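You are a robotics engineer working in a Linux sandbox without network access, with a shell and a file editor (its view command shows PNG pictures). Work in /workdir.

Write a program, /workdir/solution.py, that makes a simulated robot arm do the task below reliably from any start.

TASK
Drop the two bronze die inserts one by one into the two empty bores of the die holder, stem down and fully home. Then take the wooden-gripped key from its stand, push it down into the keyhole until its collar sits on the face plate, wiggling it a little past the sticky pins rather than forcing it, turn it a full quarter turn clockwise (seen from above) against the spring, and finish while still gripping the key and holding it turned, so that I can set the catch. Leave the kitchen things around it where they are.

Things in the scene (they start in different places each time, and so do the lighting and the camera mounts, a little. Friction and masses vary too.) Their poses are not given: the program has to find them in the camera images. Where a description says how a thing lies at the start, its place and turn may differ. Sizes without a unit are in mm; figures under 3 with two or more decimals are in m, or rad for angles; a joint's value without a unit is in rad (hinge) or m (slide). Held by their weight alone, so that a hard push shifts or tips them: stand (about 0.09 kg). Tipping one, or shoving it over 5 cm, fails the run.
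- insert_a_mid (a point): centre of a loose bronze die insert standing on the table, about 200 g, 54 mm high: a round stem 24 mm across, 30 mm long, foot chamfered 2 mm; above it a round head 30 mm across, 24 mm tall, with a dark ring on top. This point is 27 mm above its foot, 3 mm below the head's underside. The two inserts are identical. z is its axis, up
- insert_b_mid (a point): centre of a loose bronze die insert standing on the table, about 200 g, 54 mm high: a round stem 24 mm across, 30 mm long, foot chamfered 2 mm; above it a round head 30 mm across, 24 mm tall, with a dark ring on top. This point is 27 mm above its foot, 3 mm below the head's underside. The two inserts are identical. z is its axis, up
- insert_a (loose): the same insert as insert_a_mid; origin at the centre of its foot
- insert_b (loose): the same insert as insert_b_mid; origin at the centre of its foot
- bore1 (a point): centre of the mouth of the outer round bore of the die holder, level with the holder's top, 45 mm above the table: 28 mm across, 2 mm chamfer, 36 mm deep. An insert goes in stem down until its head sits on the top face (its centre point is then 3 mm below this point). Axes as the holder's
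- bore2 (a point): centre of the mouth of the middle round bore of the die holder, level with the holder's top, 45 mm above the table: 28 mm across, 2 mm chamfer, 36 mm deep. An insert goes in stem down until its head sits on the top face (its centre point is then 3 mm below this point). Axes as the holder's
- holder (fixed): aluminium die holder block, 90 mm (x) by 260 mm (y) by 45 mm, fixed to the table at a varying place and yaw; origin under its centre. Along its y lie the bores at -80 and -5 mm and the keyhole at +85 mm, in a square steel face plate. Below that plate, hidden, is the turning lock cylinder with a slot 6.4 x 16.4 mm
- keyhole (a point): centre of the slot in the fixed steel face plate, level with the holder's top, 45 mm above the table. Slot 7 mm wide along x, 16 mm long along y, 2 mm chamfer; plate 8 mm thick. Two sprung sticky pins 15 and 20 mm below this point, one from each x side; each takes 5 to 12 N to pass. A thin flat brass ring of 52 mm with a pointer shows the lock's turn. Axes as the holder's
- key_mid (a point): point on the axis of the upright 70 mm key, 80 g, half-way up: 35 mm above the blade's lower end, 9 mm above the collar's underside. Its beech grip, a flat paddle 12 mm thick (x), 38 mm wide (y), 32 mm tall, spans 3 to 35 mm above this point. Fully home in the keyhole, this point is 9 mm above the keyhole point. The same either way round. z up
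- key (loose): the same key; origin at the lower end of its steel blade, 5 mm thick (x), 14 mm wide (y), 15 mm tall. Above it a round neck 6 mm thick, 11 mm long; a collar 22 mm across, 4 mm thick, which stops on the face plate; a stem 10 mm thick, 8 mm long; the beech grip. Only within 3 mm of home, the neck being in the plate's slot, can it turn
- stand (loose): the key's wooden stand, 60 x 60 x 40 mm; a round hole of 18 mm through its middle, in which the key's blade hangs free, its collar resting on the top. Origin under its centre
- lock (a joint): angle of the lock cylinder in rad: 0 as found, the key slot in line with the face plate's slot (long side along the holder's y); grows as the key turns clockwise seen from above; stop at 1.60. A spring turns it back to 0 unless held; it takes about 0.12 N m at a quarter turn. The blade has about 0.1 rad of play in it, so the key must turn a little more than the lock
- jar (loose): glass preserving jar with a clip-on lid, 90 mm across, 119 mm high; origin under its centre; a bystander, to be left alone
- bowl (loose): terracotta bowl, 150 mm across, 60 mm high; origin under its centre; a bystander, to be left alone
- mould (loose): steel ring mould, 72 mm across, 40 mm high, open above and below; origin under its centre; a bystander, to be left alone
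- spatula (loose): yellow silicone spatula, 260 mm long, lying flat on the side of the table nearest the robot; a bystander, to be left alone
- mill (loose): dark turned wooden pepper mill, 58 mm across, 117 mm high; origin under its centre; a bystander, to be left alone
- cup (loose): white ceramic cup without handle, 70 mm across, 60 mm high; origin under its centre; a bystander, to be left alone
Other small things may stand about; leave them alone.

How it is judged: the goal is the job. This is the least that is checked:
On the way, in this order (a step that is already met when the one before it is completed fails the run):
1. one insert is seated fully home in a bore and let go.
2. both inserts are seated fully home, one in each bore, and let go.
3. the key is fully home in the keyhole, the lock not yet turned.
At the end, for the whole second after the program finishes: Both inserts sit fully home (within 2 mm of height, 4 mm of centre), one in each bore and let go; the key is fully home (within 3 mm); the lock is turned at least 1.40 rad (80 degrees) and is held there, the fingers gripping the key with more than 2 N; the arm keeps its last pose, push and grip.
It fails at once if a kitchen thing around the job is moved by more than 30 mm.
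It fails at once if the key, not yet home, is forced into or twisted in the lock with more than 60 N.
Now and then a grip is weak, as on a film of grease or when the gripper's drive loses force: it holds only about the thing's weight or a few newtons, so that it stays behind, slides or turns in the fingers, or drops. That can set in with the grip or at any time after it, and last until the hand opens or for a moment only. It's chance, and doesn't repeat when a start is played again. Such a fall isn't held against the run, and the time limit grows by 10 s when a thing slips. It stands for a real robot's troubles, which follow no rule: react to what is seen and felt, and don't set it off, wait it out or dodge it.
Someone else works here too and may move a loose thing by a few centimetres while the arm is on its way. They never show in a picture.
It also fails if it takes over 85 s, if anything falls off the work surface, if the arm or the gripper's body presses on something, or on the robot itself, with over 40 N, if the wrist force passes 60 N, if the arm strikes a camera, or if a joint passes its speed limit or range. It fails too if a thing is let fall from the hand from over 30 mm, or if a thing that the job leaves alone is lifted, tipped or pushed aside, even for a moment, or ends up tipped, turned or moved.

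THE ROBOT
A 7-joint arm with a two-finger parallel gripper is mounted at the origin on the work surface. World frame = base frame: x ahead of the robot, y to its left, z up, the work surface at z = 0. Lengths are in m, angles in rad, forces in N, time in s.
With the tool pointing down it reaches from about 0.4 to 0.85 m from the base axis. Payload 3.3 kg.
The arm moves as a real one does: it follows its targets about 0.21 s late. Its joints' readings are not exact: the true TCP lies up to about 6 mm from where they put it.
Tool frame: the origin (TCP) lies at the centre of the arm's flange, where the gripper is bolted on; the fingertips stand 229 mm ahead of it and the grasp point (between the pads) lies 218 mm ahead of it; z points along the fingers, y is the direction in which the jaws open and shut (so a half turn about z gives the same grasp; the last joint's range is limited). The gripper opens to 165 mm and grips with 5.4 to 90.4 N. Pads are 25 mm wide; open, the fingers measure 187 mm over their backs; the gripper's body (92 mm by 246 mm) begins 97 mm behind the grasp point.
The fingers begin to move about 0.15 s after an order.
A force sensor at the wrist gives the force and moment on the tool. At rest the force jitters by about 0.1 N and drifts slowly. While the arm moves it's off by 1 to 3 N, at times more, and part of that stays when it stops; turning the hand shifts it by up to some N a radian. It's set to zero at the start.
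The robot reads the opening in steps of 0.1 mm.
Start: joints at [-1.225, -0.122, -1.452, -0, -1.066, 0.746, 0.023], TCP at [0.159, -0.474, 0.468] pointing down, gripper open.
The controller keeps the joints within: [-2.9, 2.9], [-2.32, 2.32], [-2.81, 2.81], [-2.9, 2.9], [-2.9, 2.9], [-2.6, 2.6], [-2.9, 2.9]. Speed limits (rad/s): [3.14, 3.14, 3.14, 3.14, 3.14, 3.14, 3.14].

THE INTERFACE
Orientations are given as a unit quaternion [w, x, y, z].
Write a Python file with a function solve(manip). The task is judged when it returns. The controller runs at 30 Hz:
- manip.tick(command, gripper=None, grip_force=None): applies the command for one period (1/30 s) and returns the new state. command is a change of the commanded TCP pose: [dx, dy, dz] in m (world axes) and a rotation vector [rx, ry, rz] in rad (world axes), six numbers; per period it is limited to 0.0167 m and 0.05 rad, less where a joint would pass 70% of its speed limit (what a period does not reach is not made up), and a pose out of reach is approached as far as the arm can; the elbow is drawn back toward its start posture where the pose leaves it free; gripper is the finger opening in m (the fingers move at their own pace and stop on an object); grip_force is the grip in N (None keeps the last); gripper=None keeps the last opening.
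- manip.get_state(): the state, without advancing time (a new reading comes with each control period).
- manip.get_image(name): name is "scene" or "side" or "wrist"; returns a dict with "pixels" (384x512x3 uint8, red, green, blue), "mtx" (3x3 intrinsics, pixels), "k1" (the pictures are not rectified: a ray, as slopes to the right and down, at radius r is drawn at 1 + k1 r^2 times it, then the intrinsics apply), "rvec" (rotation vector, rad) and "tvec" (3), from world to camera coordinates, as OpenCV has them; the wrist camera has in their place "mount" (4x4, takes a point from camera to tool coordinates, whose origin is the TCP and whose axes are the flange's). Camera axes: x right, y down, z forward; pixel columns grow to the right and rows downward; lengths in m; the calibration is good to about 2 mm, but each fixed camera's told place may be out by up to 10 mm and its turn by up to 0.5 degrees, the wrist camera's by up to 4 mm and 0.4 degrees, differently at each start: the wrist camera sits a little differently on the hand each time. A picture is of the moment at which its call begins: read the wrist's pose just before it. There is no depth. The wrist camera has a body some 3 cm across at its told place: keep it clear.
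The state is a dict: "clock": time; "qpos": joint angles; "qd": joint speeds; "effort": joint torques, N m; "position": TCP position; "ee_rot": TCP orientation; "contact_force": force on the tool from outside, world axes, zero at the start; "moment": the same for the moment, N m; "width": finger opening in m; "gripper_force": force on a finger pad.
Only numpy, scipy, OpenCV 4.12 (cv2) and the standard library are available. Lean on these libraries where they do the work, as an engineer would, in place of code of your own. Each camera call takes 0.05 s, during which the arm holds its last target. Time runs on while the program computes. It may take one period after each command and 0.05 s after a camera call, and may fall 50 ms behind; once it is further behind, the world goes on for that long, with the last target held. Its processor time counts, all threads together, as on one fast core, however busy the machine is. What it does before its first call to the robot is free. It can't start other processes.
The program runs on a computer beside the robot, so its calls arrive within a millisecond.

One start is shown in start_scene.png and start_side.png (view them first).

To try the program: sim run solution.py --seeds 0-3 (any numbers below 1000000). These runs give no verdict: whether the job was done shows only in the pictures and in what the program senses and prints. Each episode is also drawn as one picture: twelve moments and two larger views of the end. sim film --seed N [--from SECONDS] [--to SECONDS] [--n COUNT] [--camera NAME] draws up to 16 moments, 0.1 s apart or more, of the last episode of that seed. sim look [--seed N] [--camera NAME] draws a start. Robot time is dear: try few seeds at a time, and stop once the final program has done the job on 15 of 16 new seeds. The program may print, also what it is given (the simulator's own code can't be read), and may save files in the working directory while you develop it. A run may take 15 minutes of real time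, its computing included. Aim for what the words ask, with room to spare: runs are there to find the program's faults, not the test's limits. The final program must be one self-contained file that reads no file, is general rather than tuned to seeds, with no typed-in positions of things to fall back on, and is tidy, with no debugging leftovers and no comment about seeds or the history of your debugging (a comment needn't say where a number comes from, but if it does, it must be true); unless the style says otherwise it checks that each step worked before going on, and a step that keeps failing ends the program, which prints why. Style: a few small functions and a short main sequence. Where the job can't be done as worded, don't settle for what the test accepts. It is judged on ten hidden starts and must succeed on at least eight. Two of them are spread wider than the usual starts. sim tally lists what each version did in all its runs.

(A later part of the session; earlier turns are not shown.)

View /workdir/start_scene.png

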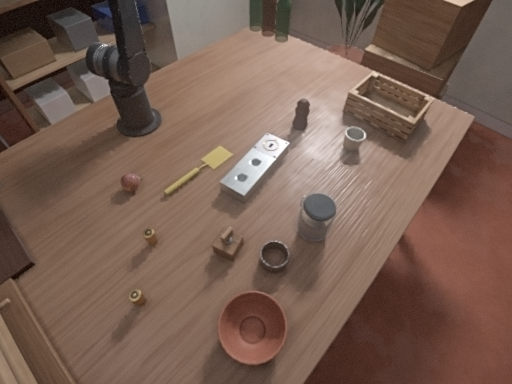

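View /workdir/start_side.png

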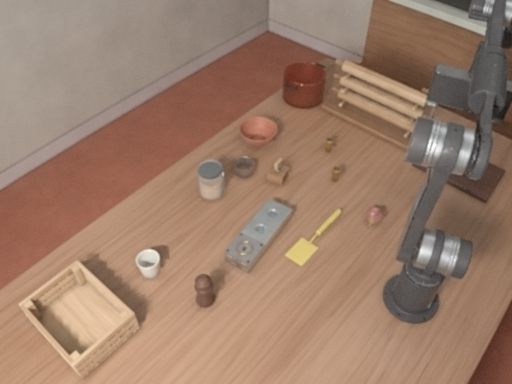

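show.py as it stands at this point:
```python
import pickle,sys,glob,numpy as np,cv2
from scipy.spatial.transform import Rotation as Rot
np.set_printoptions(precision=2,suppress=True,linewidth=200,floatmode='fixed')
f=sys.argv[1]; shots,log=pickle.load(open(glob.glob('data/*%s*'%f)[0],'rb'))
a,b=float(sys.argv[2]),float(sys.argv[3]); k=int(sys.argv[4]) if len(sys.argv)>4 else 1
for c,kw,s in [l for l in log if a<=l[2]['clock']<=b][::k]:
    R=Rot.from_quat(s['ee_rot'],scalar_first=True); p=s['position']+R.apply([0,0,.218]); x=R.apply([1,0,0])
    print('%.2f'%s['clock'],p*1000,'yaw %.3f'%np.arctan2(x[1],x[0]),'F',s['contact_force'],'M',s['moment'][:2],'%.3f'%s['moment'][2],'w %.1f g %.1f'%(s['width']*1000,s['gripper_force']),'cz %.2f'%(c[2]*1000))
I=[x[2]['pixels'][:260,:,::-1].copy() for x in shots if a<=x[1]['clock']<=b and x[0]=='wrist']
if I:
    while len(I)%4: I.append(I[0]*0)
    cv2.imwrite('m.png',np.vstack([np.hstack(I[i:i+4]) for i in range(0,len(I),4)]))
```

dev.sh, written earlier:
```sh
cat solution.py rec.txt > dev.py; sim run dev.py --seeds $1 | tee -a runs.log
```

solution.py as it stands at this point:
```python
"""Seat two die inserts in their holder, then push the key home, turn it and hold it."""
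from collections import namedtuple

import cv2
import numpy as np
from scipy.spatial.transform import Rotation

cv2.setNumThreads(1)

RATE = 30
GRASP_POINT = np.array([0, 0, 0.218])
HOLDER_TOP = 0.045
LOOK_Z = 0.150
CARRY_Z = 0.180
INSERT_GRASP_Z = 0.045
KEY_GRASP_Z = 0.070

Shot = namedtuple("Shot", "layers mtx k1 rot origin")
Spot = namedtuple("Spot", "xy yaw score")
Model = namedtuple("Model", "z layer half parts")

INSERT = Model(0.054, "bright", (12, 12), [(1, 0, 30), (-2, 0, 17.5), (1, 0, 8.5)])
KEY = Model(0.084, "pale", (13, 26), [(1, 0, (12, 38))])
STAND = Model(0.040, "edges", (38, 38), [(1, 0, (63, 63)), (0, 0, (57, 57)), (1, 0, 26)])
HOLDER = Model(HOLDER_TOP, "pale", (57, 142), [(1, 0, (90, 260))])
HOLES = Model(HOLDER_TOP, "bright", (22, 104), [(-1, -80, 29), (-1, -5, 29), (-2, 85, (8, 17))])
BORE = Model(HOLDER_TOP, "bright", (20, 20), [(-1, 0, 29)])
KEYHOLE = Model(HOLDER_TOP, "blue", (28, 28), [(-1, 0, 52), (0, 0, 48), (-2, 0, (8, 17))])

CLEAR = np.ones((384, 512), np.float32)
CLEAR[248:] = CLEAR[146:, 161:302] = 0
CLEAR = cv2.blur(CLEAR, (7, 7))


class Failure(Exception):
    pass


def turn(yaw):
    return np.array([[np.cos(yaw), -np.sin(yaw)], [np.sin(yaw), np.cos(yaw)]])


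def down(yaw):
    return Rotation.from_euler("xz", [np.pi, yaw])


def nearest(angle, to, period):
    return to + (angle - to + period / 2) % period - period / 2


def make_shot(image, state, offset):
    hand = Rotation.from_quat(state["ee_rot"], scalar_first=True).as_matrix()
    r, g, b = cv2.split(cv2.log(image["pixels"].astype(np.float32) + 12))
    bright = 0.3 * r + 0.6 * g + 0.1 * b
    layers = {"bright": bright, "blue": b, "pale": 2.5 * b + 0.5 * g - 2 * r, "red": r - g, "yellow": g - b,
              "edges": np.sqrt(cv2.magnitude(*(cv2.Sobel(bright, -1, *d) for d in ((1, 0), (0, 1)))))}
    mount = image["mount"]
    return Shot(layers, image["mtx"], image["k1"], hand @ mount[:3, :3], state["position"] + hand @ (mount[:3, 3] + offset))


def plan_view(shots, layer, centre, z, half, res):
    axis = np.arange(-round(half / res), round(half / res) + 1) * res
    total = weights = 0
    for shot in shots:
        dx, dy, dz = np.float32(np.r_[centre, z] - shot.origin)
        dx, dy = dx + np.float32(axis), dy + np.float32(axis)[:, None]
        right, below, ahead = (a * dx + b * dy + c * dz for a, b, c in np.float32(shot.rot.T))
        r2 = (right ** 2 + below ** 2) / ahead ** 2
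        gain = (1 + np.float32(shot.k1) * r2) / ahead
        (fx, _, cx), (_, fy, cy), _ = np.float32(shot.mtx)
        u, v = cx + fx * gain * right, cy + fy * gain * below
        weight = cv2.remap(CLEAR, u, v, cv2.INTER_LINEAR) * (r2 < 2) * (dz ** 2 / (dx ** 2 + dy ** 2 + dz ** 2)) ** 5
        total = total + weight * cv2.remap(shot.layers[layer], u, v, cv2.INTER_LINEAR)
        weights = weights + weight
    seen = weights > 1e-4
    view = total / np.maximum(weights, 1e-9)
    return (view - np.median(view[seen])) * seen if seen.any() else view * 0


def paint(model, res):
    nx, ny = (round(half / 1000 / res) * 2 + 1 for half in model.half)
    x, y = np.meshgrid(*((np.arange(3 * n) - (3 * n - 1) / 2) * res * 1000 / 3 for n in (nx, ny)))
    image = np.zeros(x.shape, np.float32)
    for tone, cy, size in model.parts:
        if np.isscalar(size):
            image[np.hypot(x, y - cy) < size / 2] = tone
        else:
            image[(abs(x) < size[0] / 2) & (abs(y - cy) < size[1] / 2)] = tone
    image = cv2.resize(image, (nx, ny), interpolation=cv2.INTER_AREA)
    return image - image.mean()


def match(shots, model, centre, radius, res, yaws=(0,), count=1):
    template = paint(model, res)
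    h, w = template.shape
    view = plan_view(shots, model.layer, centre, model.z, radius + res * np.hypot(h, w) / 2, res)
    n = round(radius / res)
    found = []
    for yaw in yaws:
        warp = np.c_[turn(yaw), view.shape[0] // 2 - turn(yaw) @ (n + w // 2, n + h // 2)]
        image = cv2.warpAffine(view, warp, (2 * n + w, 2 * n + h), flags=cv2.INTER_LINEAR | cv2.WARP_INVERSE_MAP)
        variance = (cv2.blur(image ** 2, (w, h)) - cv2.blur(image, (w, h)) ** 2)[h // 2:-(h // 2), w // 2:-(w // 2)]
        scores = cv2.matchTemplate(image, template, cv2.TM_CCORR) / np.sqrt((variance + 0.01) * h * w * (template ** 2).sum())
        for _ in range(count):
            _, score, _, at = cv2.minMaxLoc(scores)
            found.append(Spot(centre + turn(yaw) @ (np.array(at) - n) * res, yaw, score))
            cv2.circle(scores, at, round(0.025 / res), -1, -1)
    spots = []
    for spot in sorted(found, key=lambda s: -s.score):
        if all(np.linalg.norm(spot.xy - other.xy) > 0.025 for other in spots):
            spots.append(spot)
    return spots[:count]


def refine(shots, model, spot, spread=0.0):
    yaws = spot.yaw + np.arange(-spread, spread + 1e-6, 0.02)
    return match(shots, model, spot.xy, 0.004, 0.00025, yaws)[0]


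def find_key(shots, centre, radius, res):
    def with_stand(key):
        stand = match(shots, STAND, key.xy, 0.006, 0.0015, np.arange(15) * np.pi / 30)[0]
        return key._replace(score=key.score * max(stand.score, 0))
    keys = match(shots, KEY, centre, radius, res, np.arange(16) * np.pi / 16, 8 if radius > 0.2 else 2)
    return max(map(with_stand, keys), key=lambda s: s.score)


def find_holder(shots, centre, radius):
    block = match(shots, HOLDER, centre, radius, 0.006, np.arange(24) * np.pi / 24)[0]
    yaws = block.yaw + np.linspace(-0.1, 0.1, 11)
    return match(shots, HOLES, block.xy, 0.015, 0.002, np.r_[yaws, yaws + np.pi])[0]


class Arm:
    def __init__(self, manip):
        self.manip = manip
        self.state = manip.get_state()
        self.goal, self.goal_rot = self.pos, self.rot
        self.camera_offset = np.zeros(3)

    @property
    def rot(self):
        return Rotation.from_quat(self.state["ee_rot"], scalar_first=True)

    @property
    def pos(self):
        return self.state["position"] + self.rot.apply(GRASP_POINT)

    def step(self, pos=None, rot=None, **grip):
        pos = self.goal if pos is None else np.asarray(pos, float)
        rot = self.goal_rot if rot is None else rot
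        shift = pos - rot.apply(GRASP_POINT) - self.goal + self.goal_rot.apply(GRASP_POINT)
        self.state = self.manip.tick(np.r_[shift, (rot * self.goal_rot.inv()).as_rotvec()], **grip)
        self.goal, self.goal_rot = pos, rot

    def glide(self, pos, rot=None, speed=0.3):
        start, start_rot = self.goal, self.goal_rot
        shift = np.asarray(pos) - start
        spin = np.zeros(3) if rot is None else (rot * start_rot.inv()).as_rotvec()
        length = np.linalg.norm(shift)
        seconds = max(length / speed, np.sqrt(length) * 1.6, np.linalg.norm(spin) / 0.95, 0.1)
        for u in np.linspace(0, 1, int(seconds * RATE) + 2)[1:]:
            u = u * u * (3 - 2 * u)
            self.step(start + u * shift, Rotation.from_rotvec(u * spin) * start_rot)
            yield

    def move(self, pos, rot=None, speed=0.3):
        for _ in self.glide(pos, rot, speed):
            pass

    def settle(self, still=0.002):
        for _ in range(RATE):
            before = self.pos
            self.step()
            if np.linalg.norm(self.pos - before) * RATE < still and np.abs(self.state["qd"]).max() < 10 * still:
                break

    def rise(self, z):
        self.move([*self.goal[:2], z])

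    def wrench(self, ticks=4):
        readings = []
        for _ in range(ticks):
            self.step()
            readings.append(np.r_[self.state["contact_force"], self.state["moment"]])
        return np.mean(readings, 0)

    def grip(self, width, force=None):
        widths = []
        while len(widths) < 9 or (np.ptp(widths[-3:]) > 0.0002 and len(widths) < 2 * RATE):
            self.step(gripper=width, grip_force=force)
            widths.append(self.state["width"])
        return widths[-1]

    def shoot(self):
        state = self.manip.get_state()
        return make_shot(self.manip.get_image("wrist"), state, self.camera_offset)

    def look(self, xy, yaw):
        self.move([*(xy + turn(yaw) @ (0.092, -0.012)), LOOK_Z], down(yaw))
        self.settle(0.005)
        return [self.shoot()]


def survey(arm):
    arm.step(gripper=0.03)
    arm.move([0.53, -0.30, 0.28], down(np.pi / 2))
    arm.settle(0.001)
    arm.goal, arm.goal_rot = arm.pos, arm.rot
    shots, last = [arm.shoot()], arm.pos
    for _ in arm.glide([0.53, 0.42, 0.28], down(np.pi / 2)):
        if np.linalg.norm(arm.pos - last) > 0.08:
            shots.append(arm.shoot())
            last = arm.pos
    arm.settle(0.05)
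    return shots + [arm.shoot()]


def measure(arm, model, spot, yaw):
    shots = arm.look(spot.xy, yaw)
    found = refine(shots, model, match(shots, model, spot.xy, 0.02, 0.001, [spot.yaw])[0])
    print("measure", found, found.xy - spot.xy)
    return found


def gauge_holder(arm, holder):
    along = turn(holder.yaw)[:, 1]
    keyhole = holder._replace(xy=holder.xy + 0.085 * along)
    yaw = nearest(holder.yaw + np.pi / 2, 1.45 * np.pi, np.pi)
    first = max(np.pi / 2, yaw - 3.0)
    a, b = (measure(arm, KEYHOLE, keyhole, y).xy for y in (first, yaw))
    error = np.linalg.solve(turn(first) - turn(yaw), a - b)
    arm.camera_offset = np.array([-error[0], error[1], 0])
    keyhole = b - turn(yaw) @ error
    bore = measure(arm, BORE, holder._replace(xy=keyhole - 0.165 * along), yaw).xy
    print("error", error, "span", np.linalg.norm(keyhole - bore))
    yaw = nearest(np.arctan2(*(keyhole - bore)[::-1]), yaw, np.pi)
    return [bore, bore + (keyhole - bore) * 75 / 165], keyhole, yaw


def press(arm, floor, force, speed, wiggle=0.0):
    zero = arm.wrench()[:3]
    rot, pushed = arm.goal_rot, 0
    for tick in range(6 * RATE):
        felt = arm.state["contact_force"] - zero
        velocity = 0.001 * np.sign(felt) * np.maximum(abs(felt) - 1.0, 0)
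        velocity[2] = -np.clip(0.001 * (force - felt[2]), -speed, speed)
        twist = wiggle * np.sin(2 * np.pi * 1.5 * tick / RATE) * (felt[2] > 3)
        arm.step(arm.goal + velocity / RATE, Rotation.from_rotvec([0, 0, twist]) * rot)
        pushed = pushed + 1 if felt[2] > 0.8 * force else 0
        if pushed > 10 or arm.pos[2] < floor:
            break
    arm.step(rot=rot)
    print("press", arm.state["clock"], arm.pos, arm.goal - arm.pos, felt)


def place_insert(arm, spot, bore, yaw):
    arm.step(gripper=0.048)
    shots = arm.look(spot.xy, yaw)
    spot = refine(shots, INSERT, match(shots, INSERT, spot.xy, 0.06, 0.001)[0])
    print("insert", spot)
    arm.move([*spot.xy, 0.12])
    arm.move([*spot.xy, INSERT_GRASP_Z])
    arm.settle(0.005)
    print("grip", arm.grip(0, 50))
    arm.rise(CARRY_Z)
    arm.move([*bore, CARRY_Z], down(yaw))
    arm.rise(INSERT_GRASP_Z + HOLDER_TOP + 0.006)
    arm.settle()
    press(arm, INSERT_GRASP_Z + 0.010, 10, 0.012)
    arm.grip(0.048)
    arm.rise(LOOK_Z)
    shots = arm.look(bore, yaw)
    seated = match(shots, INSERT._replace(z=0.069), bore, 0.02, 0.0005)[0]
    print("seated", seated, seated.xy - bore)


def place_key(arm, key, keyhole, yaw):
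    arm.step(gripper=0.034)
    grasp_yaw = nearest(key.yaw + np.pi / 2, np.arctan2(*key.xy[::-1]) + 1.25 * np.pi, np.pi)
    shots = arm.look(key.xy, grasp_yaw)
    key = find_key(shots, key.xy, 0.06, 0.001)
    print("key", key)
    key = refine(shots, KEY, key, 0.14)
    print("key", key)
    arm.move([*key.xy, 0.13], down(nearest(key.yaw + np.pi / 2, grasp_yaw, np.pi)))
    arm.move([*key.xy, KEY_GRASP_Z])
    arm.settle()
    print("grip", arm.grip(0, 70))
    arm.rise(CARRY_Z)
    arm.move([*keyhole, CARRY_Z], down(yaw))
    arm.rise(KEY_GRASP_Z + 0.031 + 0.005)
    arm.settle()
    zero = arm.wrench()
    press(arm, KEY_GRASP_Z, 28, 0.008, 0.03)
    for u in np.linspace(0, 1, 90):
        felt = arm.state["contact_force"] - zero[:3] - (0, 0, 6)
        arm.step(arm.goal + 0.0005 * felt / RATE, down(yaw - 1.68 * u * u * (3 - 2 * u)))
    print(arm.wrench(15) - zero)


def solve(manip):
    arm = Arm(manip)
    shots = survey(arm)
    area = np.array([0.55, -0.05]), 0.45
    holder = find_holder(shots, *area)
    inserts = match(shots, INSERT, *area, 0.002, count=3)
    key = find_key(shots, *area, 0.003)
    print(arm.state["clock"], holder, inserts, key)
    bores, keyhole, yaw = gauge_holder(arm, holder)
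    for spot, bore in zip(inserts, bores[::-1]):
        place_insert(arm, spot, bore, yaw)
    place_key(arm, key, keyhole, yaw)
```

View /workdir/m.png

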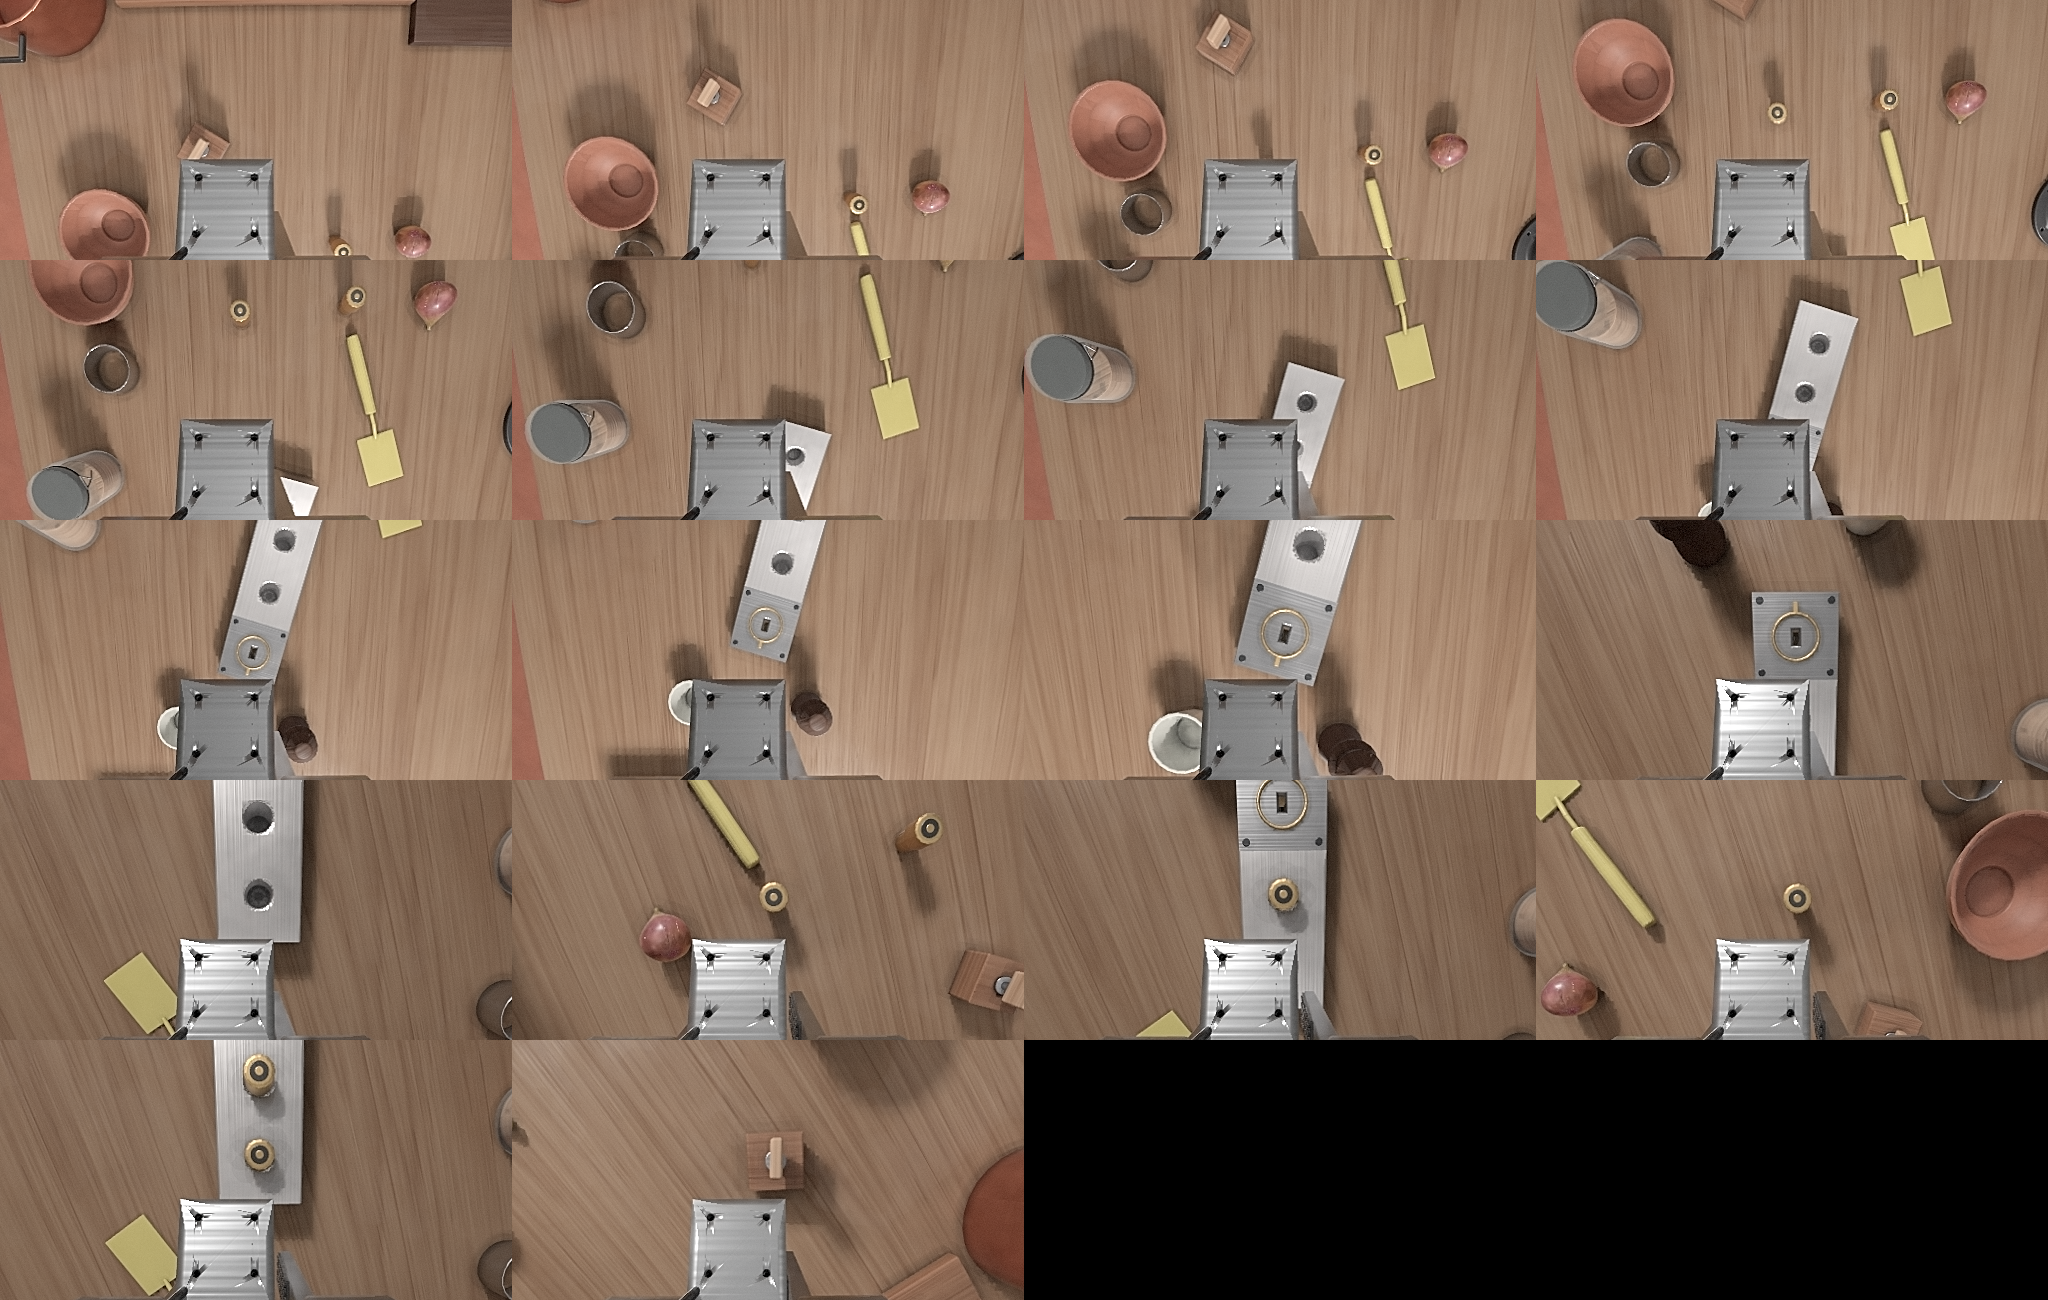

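```bash
cd /workdir; cat > ex3.py <<'E'
import pickle,glob,sys
from solution import *
shots,log=pickle.load(open(glob.glob('data/*219018464*')[0],'rb'))
S=[make_shot(im,s,np.zeros(3)) for n,s,im in shots]
I=[]
for i,m,xy,yaw in ((10,KEYHOLE,(.5249,.298),6.0),(11,KEYHOLE,(.5257,.2944),6.0),(12,BORE,(.4792,.138),6.0),(17,KEY,(.607,-.353),2.55)):
    sp=refine([S[i]],m,Spot(np.array(xy),yaw,0),.04); print(sp)
    v=plan_view([S[i]],m.layer,sp.xy,m.z,.04,.0001); v=cv2.normalize(v,None,0,255,cv2.NORM_MINMAX).astype(np.uint8); v=cv2.cvtColor(v,8)
    for t,cy,size in m.parts:
        if np.isscalar(size): cv2.circle(v,(400,400),int(size*5),(0,0,255),1)
        else: cv2.polylines(v,[cv2.boxPoints(((400,400),(size[0]*10,size[1]*10),np.degrees(sp.yaw))).astype(int)],True,(0,0,255),1)
    I.append(v)
cv2.imwrite('m.png',np.vstack([np.hstack(I[:2]),np.hstack(I[2:])]))
for n,s,im in shots[10:]: print(s['clock'],s['qd'].round(3))
E
python3 ex3.py; python3 show.py 219018464 40.5 43.5 3|cut -c1-150; python3 ex3.py >/dev/null
```

View /workdir/m.png

```text
Spot(xy=array([0.5249, 0.298 ]), yaw=np.float64(6.04), score=0.5762423872947693)
Spot(xy=array([0.5257, 0.2944]), yaw=np.float64(6.0), score=0.6447489857673645)
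Spot(xy=array([0.47951645, 0.13815766]), yaw=np.float64(5.96), score=0.8950160145759583)
Spot(xy=array([ 0.60692544, -0.35445583]), yaw=np.float64(2.55), score=0.6752996444702148)
6.8667 [ 0.    -0.005 -0.014 -0.     0.001 -0.012 -0.003]
10.25 [-0.004 -0.002 -0.005 -0.    -0.004 -0.009 -0.042]
11.4667 [-0.006 -0.006 -0.007  0.002 -0.001 -0.003 -0.015]
13.2167 [-0.005  0.007  0.006 -0.     0.005  0.004 -0.008]
24.8333 [-0.004 -0.009 -0.01   0.001 -0.003 -0.005 -0.008]
26.7167 [-0.004  0.008  0.009  0.     0.002  0.002 -0.008]
38.0333 [-0.005 -0.007 -0.009  0.002 -0.003 -0.005 -0.009]
40.25 [-0.     0.012  0.014 -0.     0.002  0.006 -0.003]
40.50 [ 548.00 -415.53  149.24] yaw -2.161 F [-3.63 -5.37  0.39] M [-0.25  0.21] -0.040 w 34.0 g 0.0 cz -1.85
40.60 [ 555.51 -406.85  146.59] yaw -2.163 F [-3.96 -4.45 -0.08] M [-0.22  0.19] -0.046 w 34.0 g 0.0 cz -1.96
40.70 [ 568.39 -392.30  142.12] yaw -2.162 F [-3.35 -5.31  0.49] M [-0.15  0.16] -0.046 w 34.0 g 0.0 cz -1.43
40.80 [ 584.82 -376.67  137.10] yaw -2.159 F [-3.30 -4.11 -0.04] M [-0.12  0.11] -0.043 w 34.0 g 0.0 cz -0.25
40.90 [ 599.11 -361.53  133.07] yaw -2.152 F [-0.64 -1.05  0.31] M [ 0.12 -0.09] -0.040 w 34.0 g 0.0 cz -4.93
41.00 [ 605.16 -355.58  128.71] yaw -2.153 F [-2.84 -3.01  1.34] M [-0.06  0.08] -0.042 w 34.0 g 0.0 cz -7.43
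41.10 [ 609.09 -354.52  117.78] yaw -2.155 F [-2.25 -4.07  1.88] M [-0.15  0.01] -0.041 w 34.0 g 0.0 cz -6.18
41.20 [ 608.44 -353.59   99.96] yaw -2.158 F [-3.34 -3.63  0.12] M [-0.13  0.10] -0.051 w 34.0 g 0.0 cz -1.18
41.30 [ 607.06 -352.86   84.10] yaw -2.159 F [-2.34 -3.60 -1.85] M [-0.13  0.11] -0.040 w 34.0 g 0.0 cz -0.00
41.40 [ 606.62 -352.69   75.81] yaw -2.160 F [-3.03 -3.87 -1.02] M [-0.13  0.11] -0.049 w 34.0 g 0.0 cz -0.00
41.50 [ 607.10 -353.03   72.66] yaw -2.160 F [-3.17 -3.50 -0.66] M [-0.12  0.11] -0.049 w 34.0 g 0.0 cz -0.00
41.60 [ 607.39 -353.11   71.51] yaw -2.160 F [-2.77 -3.55 -0.20] M [-0.13  0.10] -0.042 w 34.0 g 0.0 cz -0.00
41.70 [ 607.49 -352.96   70.96] yaw -2.160 F [-2.83 -3.53 -0.04] M [-0.12  0.11] -0.044 w 34.0 g 0.0 cz -0.00
41.80 [ 607.57 -352.83   70.63] yaw -2.160 F [-2.91 -3.77  0.18] M [-0.13  0.10] -0.046 w 34.0 g 0.0 cz -0.00
41.90 [ 607.65 -352.75   70.41] yaw -2.160 F [-2.90 -3.93  0.04] M [-0.13  0.10] -0.046 w 34.0 g 0.0 cz -0.00
42.00 [ 607.73 -352.73   70.28] yaw -2.160 F [-2.80 -3.61  0.18] M [-0.13  0.10] -0.043 w 34.0 g 0.0 cz -0.00
42.10 [ 607.79 -352.73   70.17] yaw -2.159 F [-2.90 -3.72 -0.08] M [-0.13  0.10] -0.038 w 32.9 g 0.0 cz -0.00
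42.20 [ 607.85 -352.74   70.09] yaw -2.159 F [-3.02 -3.43 -0.22] M [-0.12  0.10] -0.046 w 13.6 g 0.0 cz -0.00
42.30 [ 607.87 -352.75   70.07] yaw -2.160 F [-2.72 -3.96  0.33] M [-0.16  0.06] -0.051 w 11.7 g 70.0 cz -0.00
42.40 [ 607.85 -352.73   70.07] yaw -2.160 F [-1.95 -4.22  0.84] M [-0.28 -0.13] -0.044 w 11.7 g 70.0 cz 5.42
42.50 [ 605.73 -351.54   71.01] yaw -2.159 F [-3.47 -4.21 -2.82] M [-0.13  0.10] -0.044 w 11.7 g 70.0 cz 9.29
42.60 [ 604.49 -350.85   81.99] yaw -2.159 F [-3.14 -3.89 -3.36] M [-0.13  0.11] -0.041 w 11.7 g 70.0 cz 10.26
42.70 [ 606.26 -351.87  105.59] yaw -2.159 F [-2.17 -3.45 -0.94] M [-0.14  0.08] -0.044 w 11.7 g 70.0 cz 8.33
42.80 [ 607.80 -352.73  132.49] yaw -2.159 F [-2.13 -3.66  0.07] M [-0.13  0.09] -0.047 w 11.7 g 70.0 cz 3.49
42.90 [ 608.51 -353.13  155.26] yaw -2.159 F [-2.60 -2.83  0.15] M [-0.14  0.08] -0.045 w 11.7 g 70.0 cz 0.00
43.00 [ 607.97 -352.73  168.75] yaw -2.160 F [-2.25 -3.83  1.01] M [-0.15  0.07] -0.042 w 11.7 g 70.0 cz 0.00
43.10 [ 605.46 -350.35  174.85] yaw -2.162 F [-4.09 -6.40 -0.93] M [-0.38  0.27] -0.041 w 11.7 g 70.0 cz -0.00
43.20 [ 605.04 -340.29  179.02] yaw -2.159 F [-2.69 -4.44 -0.22] M [-0.24  0.09] -0.048 w 11.7 g 70.0 cz 0.00
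43.30 [ 603.40 -323.88  179.98] yaw -2.149 F [-2.37 -6.12  0.31] M [-0.23  0.09] -0.045 w 11.7 g 70.0 cz -0.00
43.40 [ 601.03 -301.95  180.26] yaw -2.139 F [-2.22 -5.07 -1.12] M [-0.22  0.09] -0.045 w 11.7 g 70.0 cz -0.00
43.50 [ 598.18 -275.27  180.65] yaw -2.126 F [-2.31 -4.21 -0.55] M [-0.21  0.09] -0.047 w 11.7 g 70.0 cz -0.00
```

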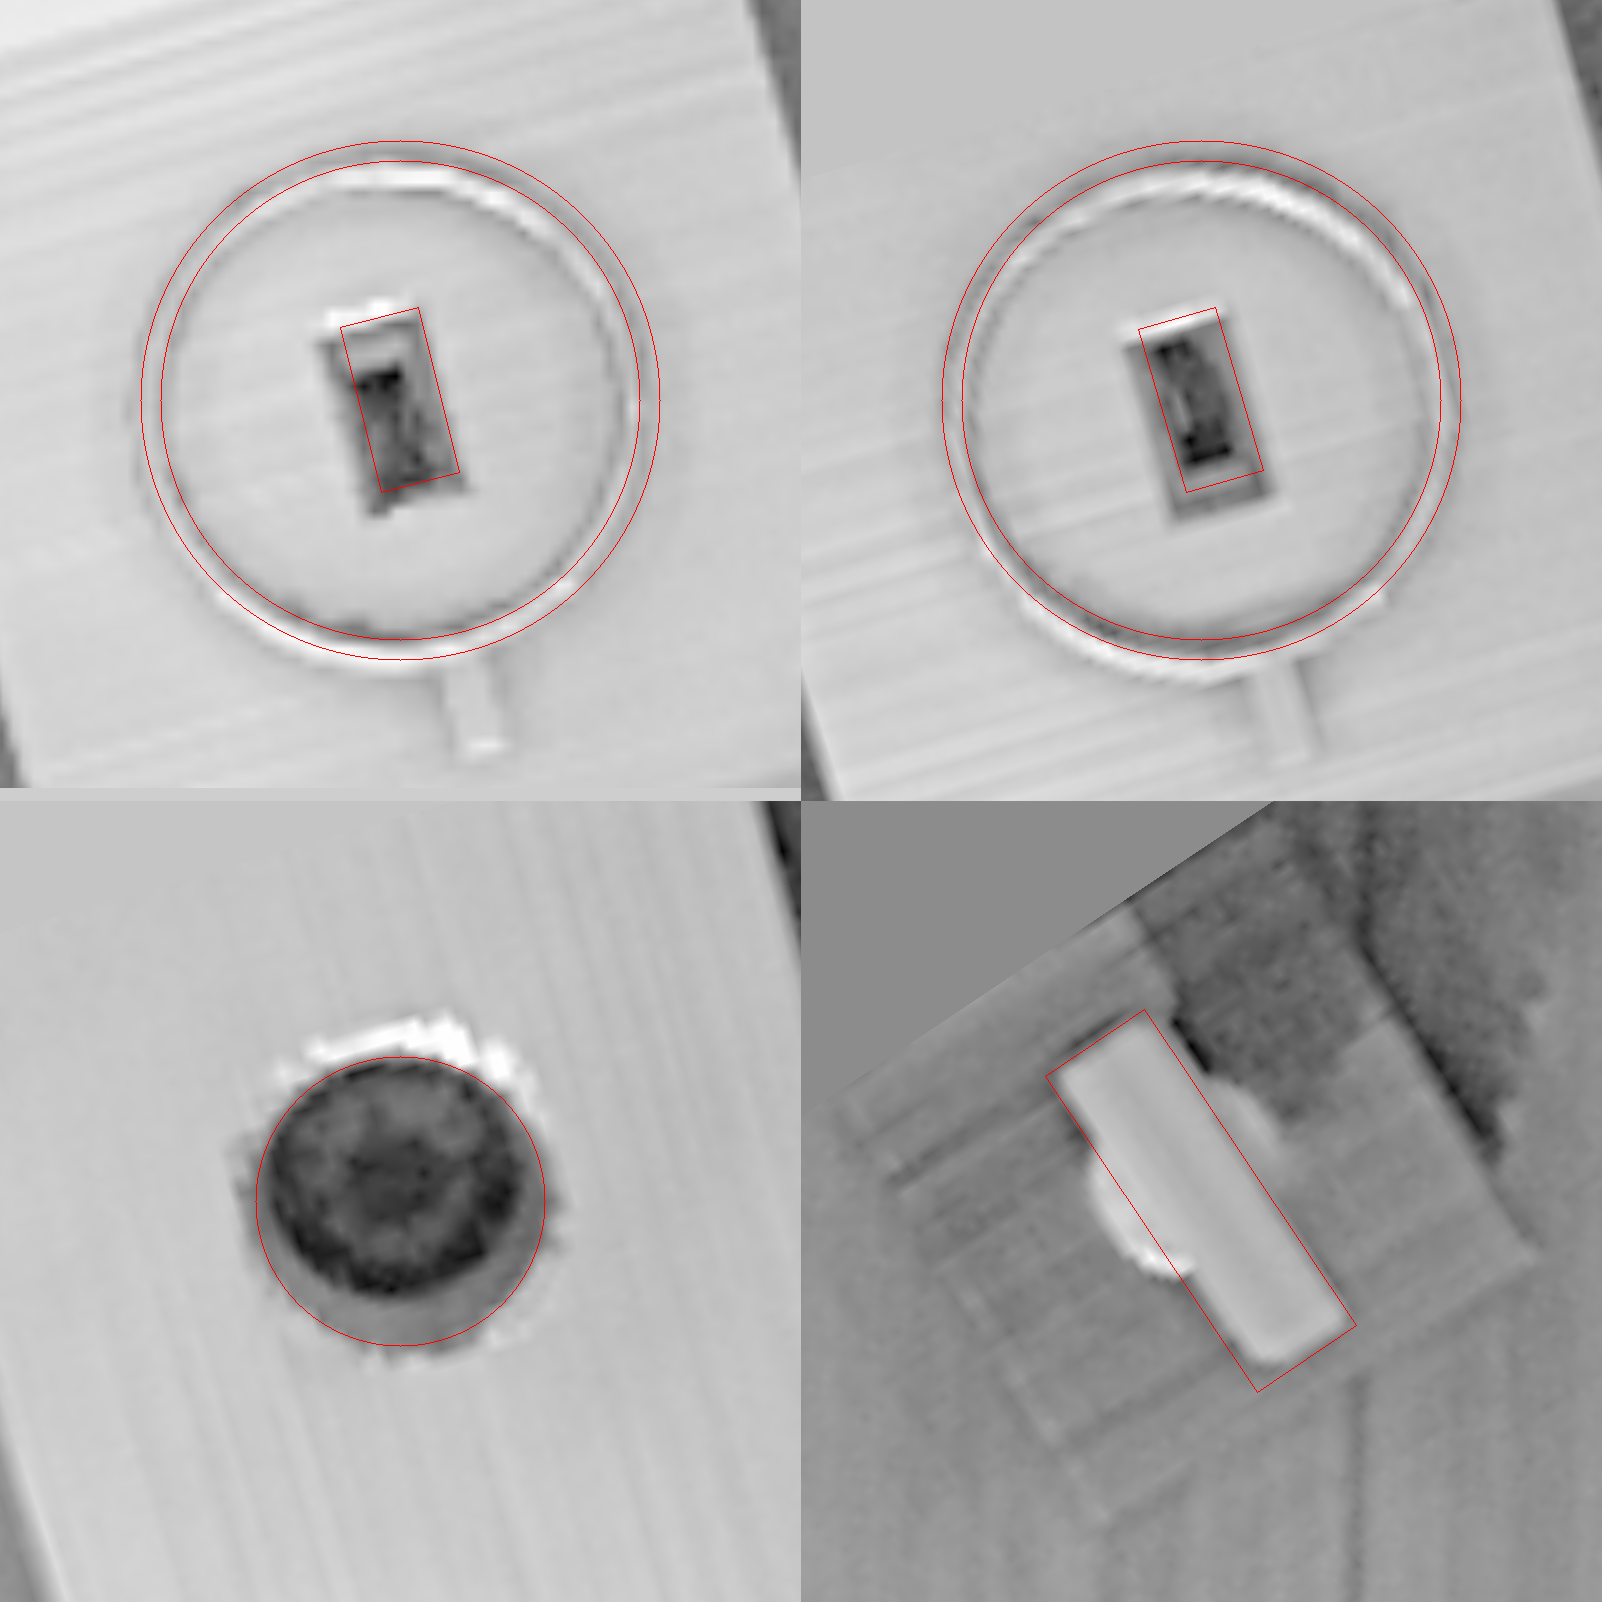

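```bash
cd /workdir; python3 - <<'E'
s=open('solution.py').read()
s=s.replace("def look(self, xy, yaw):","def look(self, xy, yaw, ahead=0.092):").replace("(0.092, -0.012)","(ahead, -0.012)")
s=s.replace("shots = arm.look(spot.xy, yaw)\n    found","shots = arm.look(spot.xy, yaw, 0.105)\n    found")
s=s.replace("first = max(np.pi / 2, yaw - 3.0)","first = max(yaw - np.pi, np.arctan2(*keyhole.xy[::-1]) + np.pi - 2.6)")
s=s.replace("np.linalg.norm(spin) / 0.95","np.linalg.norm(spin) / 0.95")
s=s.replace("0.001 * (force - felt[2]), -speed","0.0012 * (force - felt[2]), -speed")
s=s.replace("press(arm, INSERT_GRASP_Z + 0.010, 10, 0.012)","press(arm, INSERT_GRASP_Z + 0.034, 15, 0.018)\n    arm.move([*arm.goal[:2], INSERT_GRASP_Z + 0.014], speed=0.04)\n    arm.settle(0.005)")
a=s.index("    for u in np.linspace(0, 1, 90)"); b=s.index("def solve")
s=s[:a]+'''    arm.move([*arm.pos[:2], arm.pos[2] - 0.0015], speed=0.02)
    arm.move(arm.goal, down(yaw - 1.55))
    for a in np.arange(1.55, 1.85, 0.006):
        arm.step(rot=down(yaw - a))
        if arm.state["moment"][2] - zero[5] > 0.4:
            break
    print(a, arm.wrench(15) - zero, arm.wrench(30) - zero)


'''+s[b:]
open('solution.py','w').write(s)
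E
sh dev.sh 1-6 | grep -v "measure\|drawn"
```

```text
seed 1: ran (52.79 s, 0.23 s of it while the program computed)
  peaks (forces smoothed over 0.04 s; joint_speed as a share of its limit): {'wrist_N': 6.12, 'joint_speed': 0.5}
  printed:
    5.45 Spot(xy=array([0.4852, 0.2535]), yaw=np.float64(0.28179938779914937), score=0.8081067204475403) [Spot(xy=array([ 0.556, -0.118]), yaw=0, score=0.7573584318161011), Spot(xy=array([ 0.45, -0.24]), yaw=0, score=0.6454893946647644), Spot(xy=array([ 0.682, -0.194]), yaw=0, score=0.40160584449768066)] Spot(xy=array([ 0.6961, -0.1922]), yaw=np.float64(2.945243112740431), score=0.28475450837555094)
    error [ 0.001  -0.0024] span 0.16550000000000004
    insert Spot(xy=array([ 0.552, -0.12 ]), yaw=np.float64(0.0), score=0.7518905997276306)
    grip 0.028512
    press 19.7583 [0.4838 0.2482 0.0781] [-0.0001 -0.0001 -0.0031] [-0.2236 -0.1026  0.18  ]
    seated Spot(xy=array([0.4837, 0.2481]), yaw=0, score=0.7123938202857971) [0. 0.]
    insert Spot(xy=array([ 0.4468, -0.242 ]), yaw=np.float64(0.0), score=0.7553920149803162)
    grip 0.028512
    press 31.1583 [0.5047 0.176  0.0781] [-0.0001 -0.0001 -0.0031] [ 0.1381  0.2265 -0.1101]
    seated Spot(xy=array([0.5041, 0.1759]), yaw=0, score=0.7104769349098206) [-0.0005  0.    ]
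    key Spot(xy=array([ 0.6921, -0.1965]), yaw=np.float64(2.945243112740431), score=0.23190181918825736)
    key Spot(xy=array([ 0.6917, -0.1964]), yaw=np.float64(2.8652431127404308), score=0.6671037077903748)
    grip 0.011663999999999999
    press 46.525 [0.4592 0.3351 0.0696] [-0.0006 -0.0003 -0.0012] [0.1626 0.2833 1.719 ]
    1.8500000000000003 [ 7.6454 -4.4721  0.5596 -0.9102 -1.2553  0.4521] [ 7.7189 -4.5781  0.7052 -0.9291 -1.2683  0.4845]
    data/run_219420856.pkl
seed 2: ran (51.28 s, 0.31 s of it while the program computed)
  peaks (forces smoothed over 0.04 s; joint_speed as a share of its limit): {'wrist_N': 27.28, 'joint_speed': 0.49}; upsets: ['insert_a was moved 19 mm at 14.9 s']
  printed:
    5.3833 Spot(xy=array([0.6657, 0.1673]), yaw=np.float64(0.2017993877991494), score=0.7844178676605225) [Spot(xy=array([ 0.526, -0.248]), yaw=0, score=0.8659552335739136), Spot(xy=array([ 0.338, -0.328]), yaw=0, score=0.8438628315925598), Spot(xy=array([0.674, 0.092]), yaw=0, score=0.5313453078269958)] Spot(xy=array([ 0.61  , -0.2892]), yaw=np.float64(2.748893571891069), score=0.2740325632181495)
    error [0.0046 0.0016] span 0.16300479287432013
    insert Spot(xy=array([ 0.528, -0.25 ]), yaw=np.float64(0.0), score=0.9022596478462219)
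    grip 0.028512
    press 20.25 [0.6701 0.1607 0.0783] [-0.0001 -0.0001 -0.0031] [-0.2227  0.015   0.1798]
    seated Spot(xy=array([0.6699, 0.1605]), yaw=0, score=0.9036853313446045) [0. 0.]
    insert Spot(xy=array([ 0.3578, -0.3372]), yaw=np.float64(0.0), score=0.8939611911773682)
    grip 0.028512
    press 32.25 [0.6855 0.0883 0.0782] [-0.0001 -0.0002 -0.0031] [-0.0318  0.6478 -0.1155]
    seated Spot(xy=array([0.6894, 0.0881]), yaw=0, score=0.40559378266334534) [0.004 0.   ]
    key Spot(xy=array([ 0.6139, -0.2929]), yaw=np.float64(2.748893571891069), score=0.1662711669349548)
    key Spot(xy=array([ 0.6146, -0.2927]), yaw=np.float64(2.688893571891069), score=0.6365677118301392)
    grip 0.011663999999999999
    press 44.8417 [0.6519 0.2479 0.0992] [-0.0021 -0.0004 -0.0071] [-3.7352 -0.593  27.7433]
    1.8500000000000003 [ 1.361  -0.5763 15.0989 -0.2817 -0.0681  0.0565] [ 1.354  -0.5013 15.1017 -0.2689 -0.0634  0.0565]
    data/run_219409840.pkl
seed 3: ran (54.07 s, 0.23 s of it while the program computed)
  peaks (forces smoothed over 0.04 s; joint_speed as a share of its limit): {'wrist_N': 30.35, 'joint_speed': 0.49}; upsets: ['insert_a was moved 25 mm at 12.5 s']
  printed:
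    5.4167 Spot(xy=array([0.4841, 0.212 ]), yaw=np.float64(0.06), score=0.8852837085723877) [Spot(xy=array([ 0.506, -0.182]), yaw=0, score=0.7840216159820557), Spot(xy=array([ 0.424, -0.388]), yaw=0, score=0.7239998579025269), Spot(xy=array([0.476, 0.298]), yaw=0, score=0.49461159110069275)] Spot(xy=array([ 0.5333, -0.2889]), yaw=np.float64(0.19634954084936207), score=0.2423465666497755)
    error [-0.0008  0.0001] span 0.16375019083958348
    insert Spot(xy=array([ 0.5058, -0.1822]), yaw=np.float64(0.0), score=0.8443190455436707)
    grip 0.028512
    press 19.8333 [0.484  0.207  0.0782] [-0.0001 -0.0001 -0.0031] [-0.0229 -0.028   0.311 ]
    seated Spot(xy=array([0.4839, 0.2069]), yaw=0, score=0.8578444719314575) [0. 0.]
    insert Spot(xy=array([ 0.412 , -0.3655]), yaw=np.float64(0.0), score=0.8112022280693054)
    grip 0.028512
    press 31.9333 [0.4884 0.1327 0.0783] [-0.0001 -0.0001 -0.0031] [-0.1518  0.011  -0.2107]
    seated Spot(xy=array([0.4883, 0.1326]), yaw=0, score=0.8515433073043823) [0. 0.]
    key Spot(xy=array([ 0.5339, -0.2918]), yaw=np.float64(0.19634954084936207), score=0.1551824683093006)
    key Spot(xy=array([ 0.5341, -0.2915]), yaw=np.float64(0.2163495408493621), score=0.6272942423820496)
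    grip 0.011663999999999999
    press 47.7333 [0.479  0.2971 0.0743] [-0.002  -0.0008 -0.0053] [-4.517  -2.8319 30.1442]
    1.8440000000000003 [-1.3186 -1.1899 16.9597 -0.5531  0.5015  0.5171] [-1.3999 -1.2458 16.9382 -0.5703  0.4988  0.5552]
    data/run_219387540.pkl
seed 4: ran (50.86 s, 0.26 s of it while the program computed)
  peaks (forces smoothed over 0.04 s; joint_speed as a share of its limit): {'wrist_N': 31.15, 'joint_speed': 0.49}
  printed:
    5.4167 Spot(xy=array([0.5513, 0.1091]), yaw=np.float64(6.041385919380437), score=0.7596185207366943) [Spot(xy=array([ 0.612, -0.034]), yaw=0, score=0.8030164241790771), Spot(xy=array([ 0.434, -0.386]), yaw=0, score=0.7347539067268372), Spot(xy=array([ 0.116, -0.054]), yaw=0, score=0.4406650960445404)] Spot(xy=array([ 0.613, -0.11 ]), yaw=np.float64(0.0), score=0.2225201447242604)
    error [-0.0005  0.0004] span 0.16300306745579976
    insert Spot(xy=array([ 0.6115, -0.0343]), yaw=np.float64(0.0), score=0.8316888213157654)
    grip 0.028512
    press 18.7917 [0.5507 0.1044 0.0782] [-0.0001 -0.0001 -0.0031] [-0.0297 -0.2511  0.0267]
    seated Spot(xy=array([0.5502, 0.1042]), yaw=0, score=0.8027181625366211) [-0.0005  0.    ]
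    insert Spot(xy=array([ 0.4328, -0.385 ]), yaw=np.float64(0.0), score=0.8300442099571228)
    grip 0.028512
    press 30.325 [0.5326 0.0325 0.0782] [-0.0001 -0.0001 -0.0031] [ 0.3348  0.1747 -0.0722]
    seated Spot(xy=array([0.532 , 0.0324]), yaw=0, score=0.8093202710151672) [-0.0005  0.    ]
    key Spot(xy=array([ 0.614, -0.112]), yaw=np.float64(0.0), score=0.16241364969035743)
    key Spot(xy=array([ 0.6133, -0.1123]), yaw=np.float64(0.040000000000000036), score=0.5389184355735779)
    grip 0.011663999999999999
    press 44.525 [0.5727 0.1921 0.0747] [-0.0017  0.0004 -0.0059] [-4.3607 -1.4518 31.0855]
    1.8380000000000003 [-1.0289 -3.8962 13.5799 -0.5829 -0.0371  0.4807] [-0.8488 -3.8503 13.5985 -0.5929 -0.0591  0.5083]
    data/run_219376232.pkl
seed 5: ran (52.28 s, 0.31 s of it while the program computed)
  peaks (forces smoothed over 0.04 s; joint_speed as a share of its limit): {'wrist_N': 30.89, 'joint_speed': 0.49}
  printed:
    5.45 Spot(xy=array([0.5093, 0.2237]), yaw=np.float64(6.172285613280011), score=0.7904092669487) [Spot(xy=array([ 0.426, -0.308]), yaw=0, score=0.9092078804969788), Spot(xy=array([ 0.516, -0.132]), yaw=0, score=0.8020402789115906), Spot(xy=array([0.512, 0.224]), yaw=0, score=0.4364510774612427)] Spot(xy=array([ 0.5776, -0.0659]), yaw=np.float64(0.19634954084936207), score=0.3137675065301764)
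    error [-0.0014  0.0011] span 0.16300306745579976
    insert Spot(xy=array([ 0.4295, -0.3025]), yaw=np.float64(0.0), score=0.8903490900993347)
    grip 0.028512
    press 20.8917 [0.5107 0.2236 0.0781] [-0.0001 -0.0001 -0.0031] [-0.5018 -0.2315 -0.4461]
    seated Spot(xy=array([0.5112, 0.2235]), yaw=0, score=0.8876097202301025) [0.0005 0.    ]
    insert Spot(xy=array([ 0.5192, -0.1255]), yaw=np.float64(0.0), score=0.8472841382026672)
    grip 0.028512
    press 31.3583 [0.5021 0.15   0.0782] [-0.0001 -0.0001 -0.0031] [ 0.048  -0.2181  0.2953]
    seated Spot(xy=array([0.5025, 0.1499]), yaw=0, score=0.8693308234214783) [0.0005 0.    ]
    key Spot(xy=array([ 0.5816, -0.06  ]), yaw=np.float64(0.19634954084936207), score=0.2308203217166067)
    key Spot(xy=array([ 0.5816, -0.0603]), yaw=np.float64(0.1563495408493621), score=0.7038785219192505)
    grip 0.011663999999999999
    press 45.975 [0.521  0.3137 0.0746] [-0.0009 -0.0003 -0.0058] [-3.8962 -2.5591 31.3821]
    1.8380000000000003 [ 2.8772 -5.6646 14.7415 -1.6604 -0.7437  0.5017] [ 2.741  -5.8308 14.9236 -1.7023 -0.7204  0.528 ]
    data/run_219660644.pkl
seed 6: ran (50.24 s, 0.38 s of it while the program computed)
  peaks (forces smoothed over 0.04 s; joint_speed as a share of its limit): {'wrist_N': 28.88, 'joint_speed': 0.49}
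  printed:
    5.4167 Spot(xy=array([0.58 , 0.064]), yaw=np.float64(-0.08), score=0.8094387650489807) [Spot(xy=array([ 0.6 , -0.24]), yaw=0, score=0.830658495426178), Spot(xy=array([ 0.426, -0.22 ]), yaw=0, score=0.7657559514045715), Spot(xy=array([ 0.568, -0.014]), yaw=0, score=0.4282773435115814)] Spot(xy=array([ 0.668, -0.131]), yaw=np.float64(0.39269908169872414), score=0.29297144452377744)
    error [-0.0004  0.0011] span 0.16350477821764112
    insert Spot(xy=array([ 0.6005, -0.2407]), yaw=np.float64(0.0), score=0.8257601261138916)
    grip 0.028512
    press 19.425 [0.5819 0.0577 0.0784] [-0.0001 -0.0001 -0.003 ] [0.083  0.012  0.3626]
    seated Spot(xy=array([0.5818, 0.0575]), yaw=0, score=0.8315746188163757) [0. 0.]
    insert Spot(xy=array([ 0.429, -0.22 ]), yaw=np.float64(0.0), score=0.8194096684455872)
    grip 0.028512
    press 29.725 [ 0.5765 -0.0165  0.0782] [-0.0001 -0.0001 -0.0031] [ 0.0862 -0.0278 -0.1001]
    seated Spot(xy=array([ 0.5764, -0.0166]), yaw=0, score=0.8268243074417114) [0. 0.]
    key Spot(xy=array([ 0.669, -0.136]), yaw=np.float64(0.39269908169872414), score=0.187820132355494)
    key Spot(xy=array([ 0.6692, -0.1359]), yaw=np.float64(0.39269908169872414), score=0.6362884044647217)
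    grip 0.011663999999999999
    press 43.8417 [0.588  0.1474 0.0745] [-0.0027 -0.0002 -0.0054] [-4.9995 -0.7309 28.8192]
    1.8500000000000003 [-2.6244  0.6482 16.8514 -0.2951  0.8635  0.4624] [-2.6127  0.4966 16.9434 -0.3098  0.8633  0.4957]
    data/run_219656345.pkl
6 run
```

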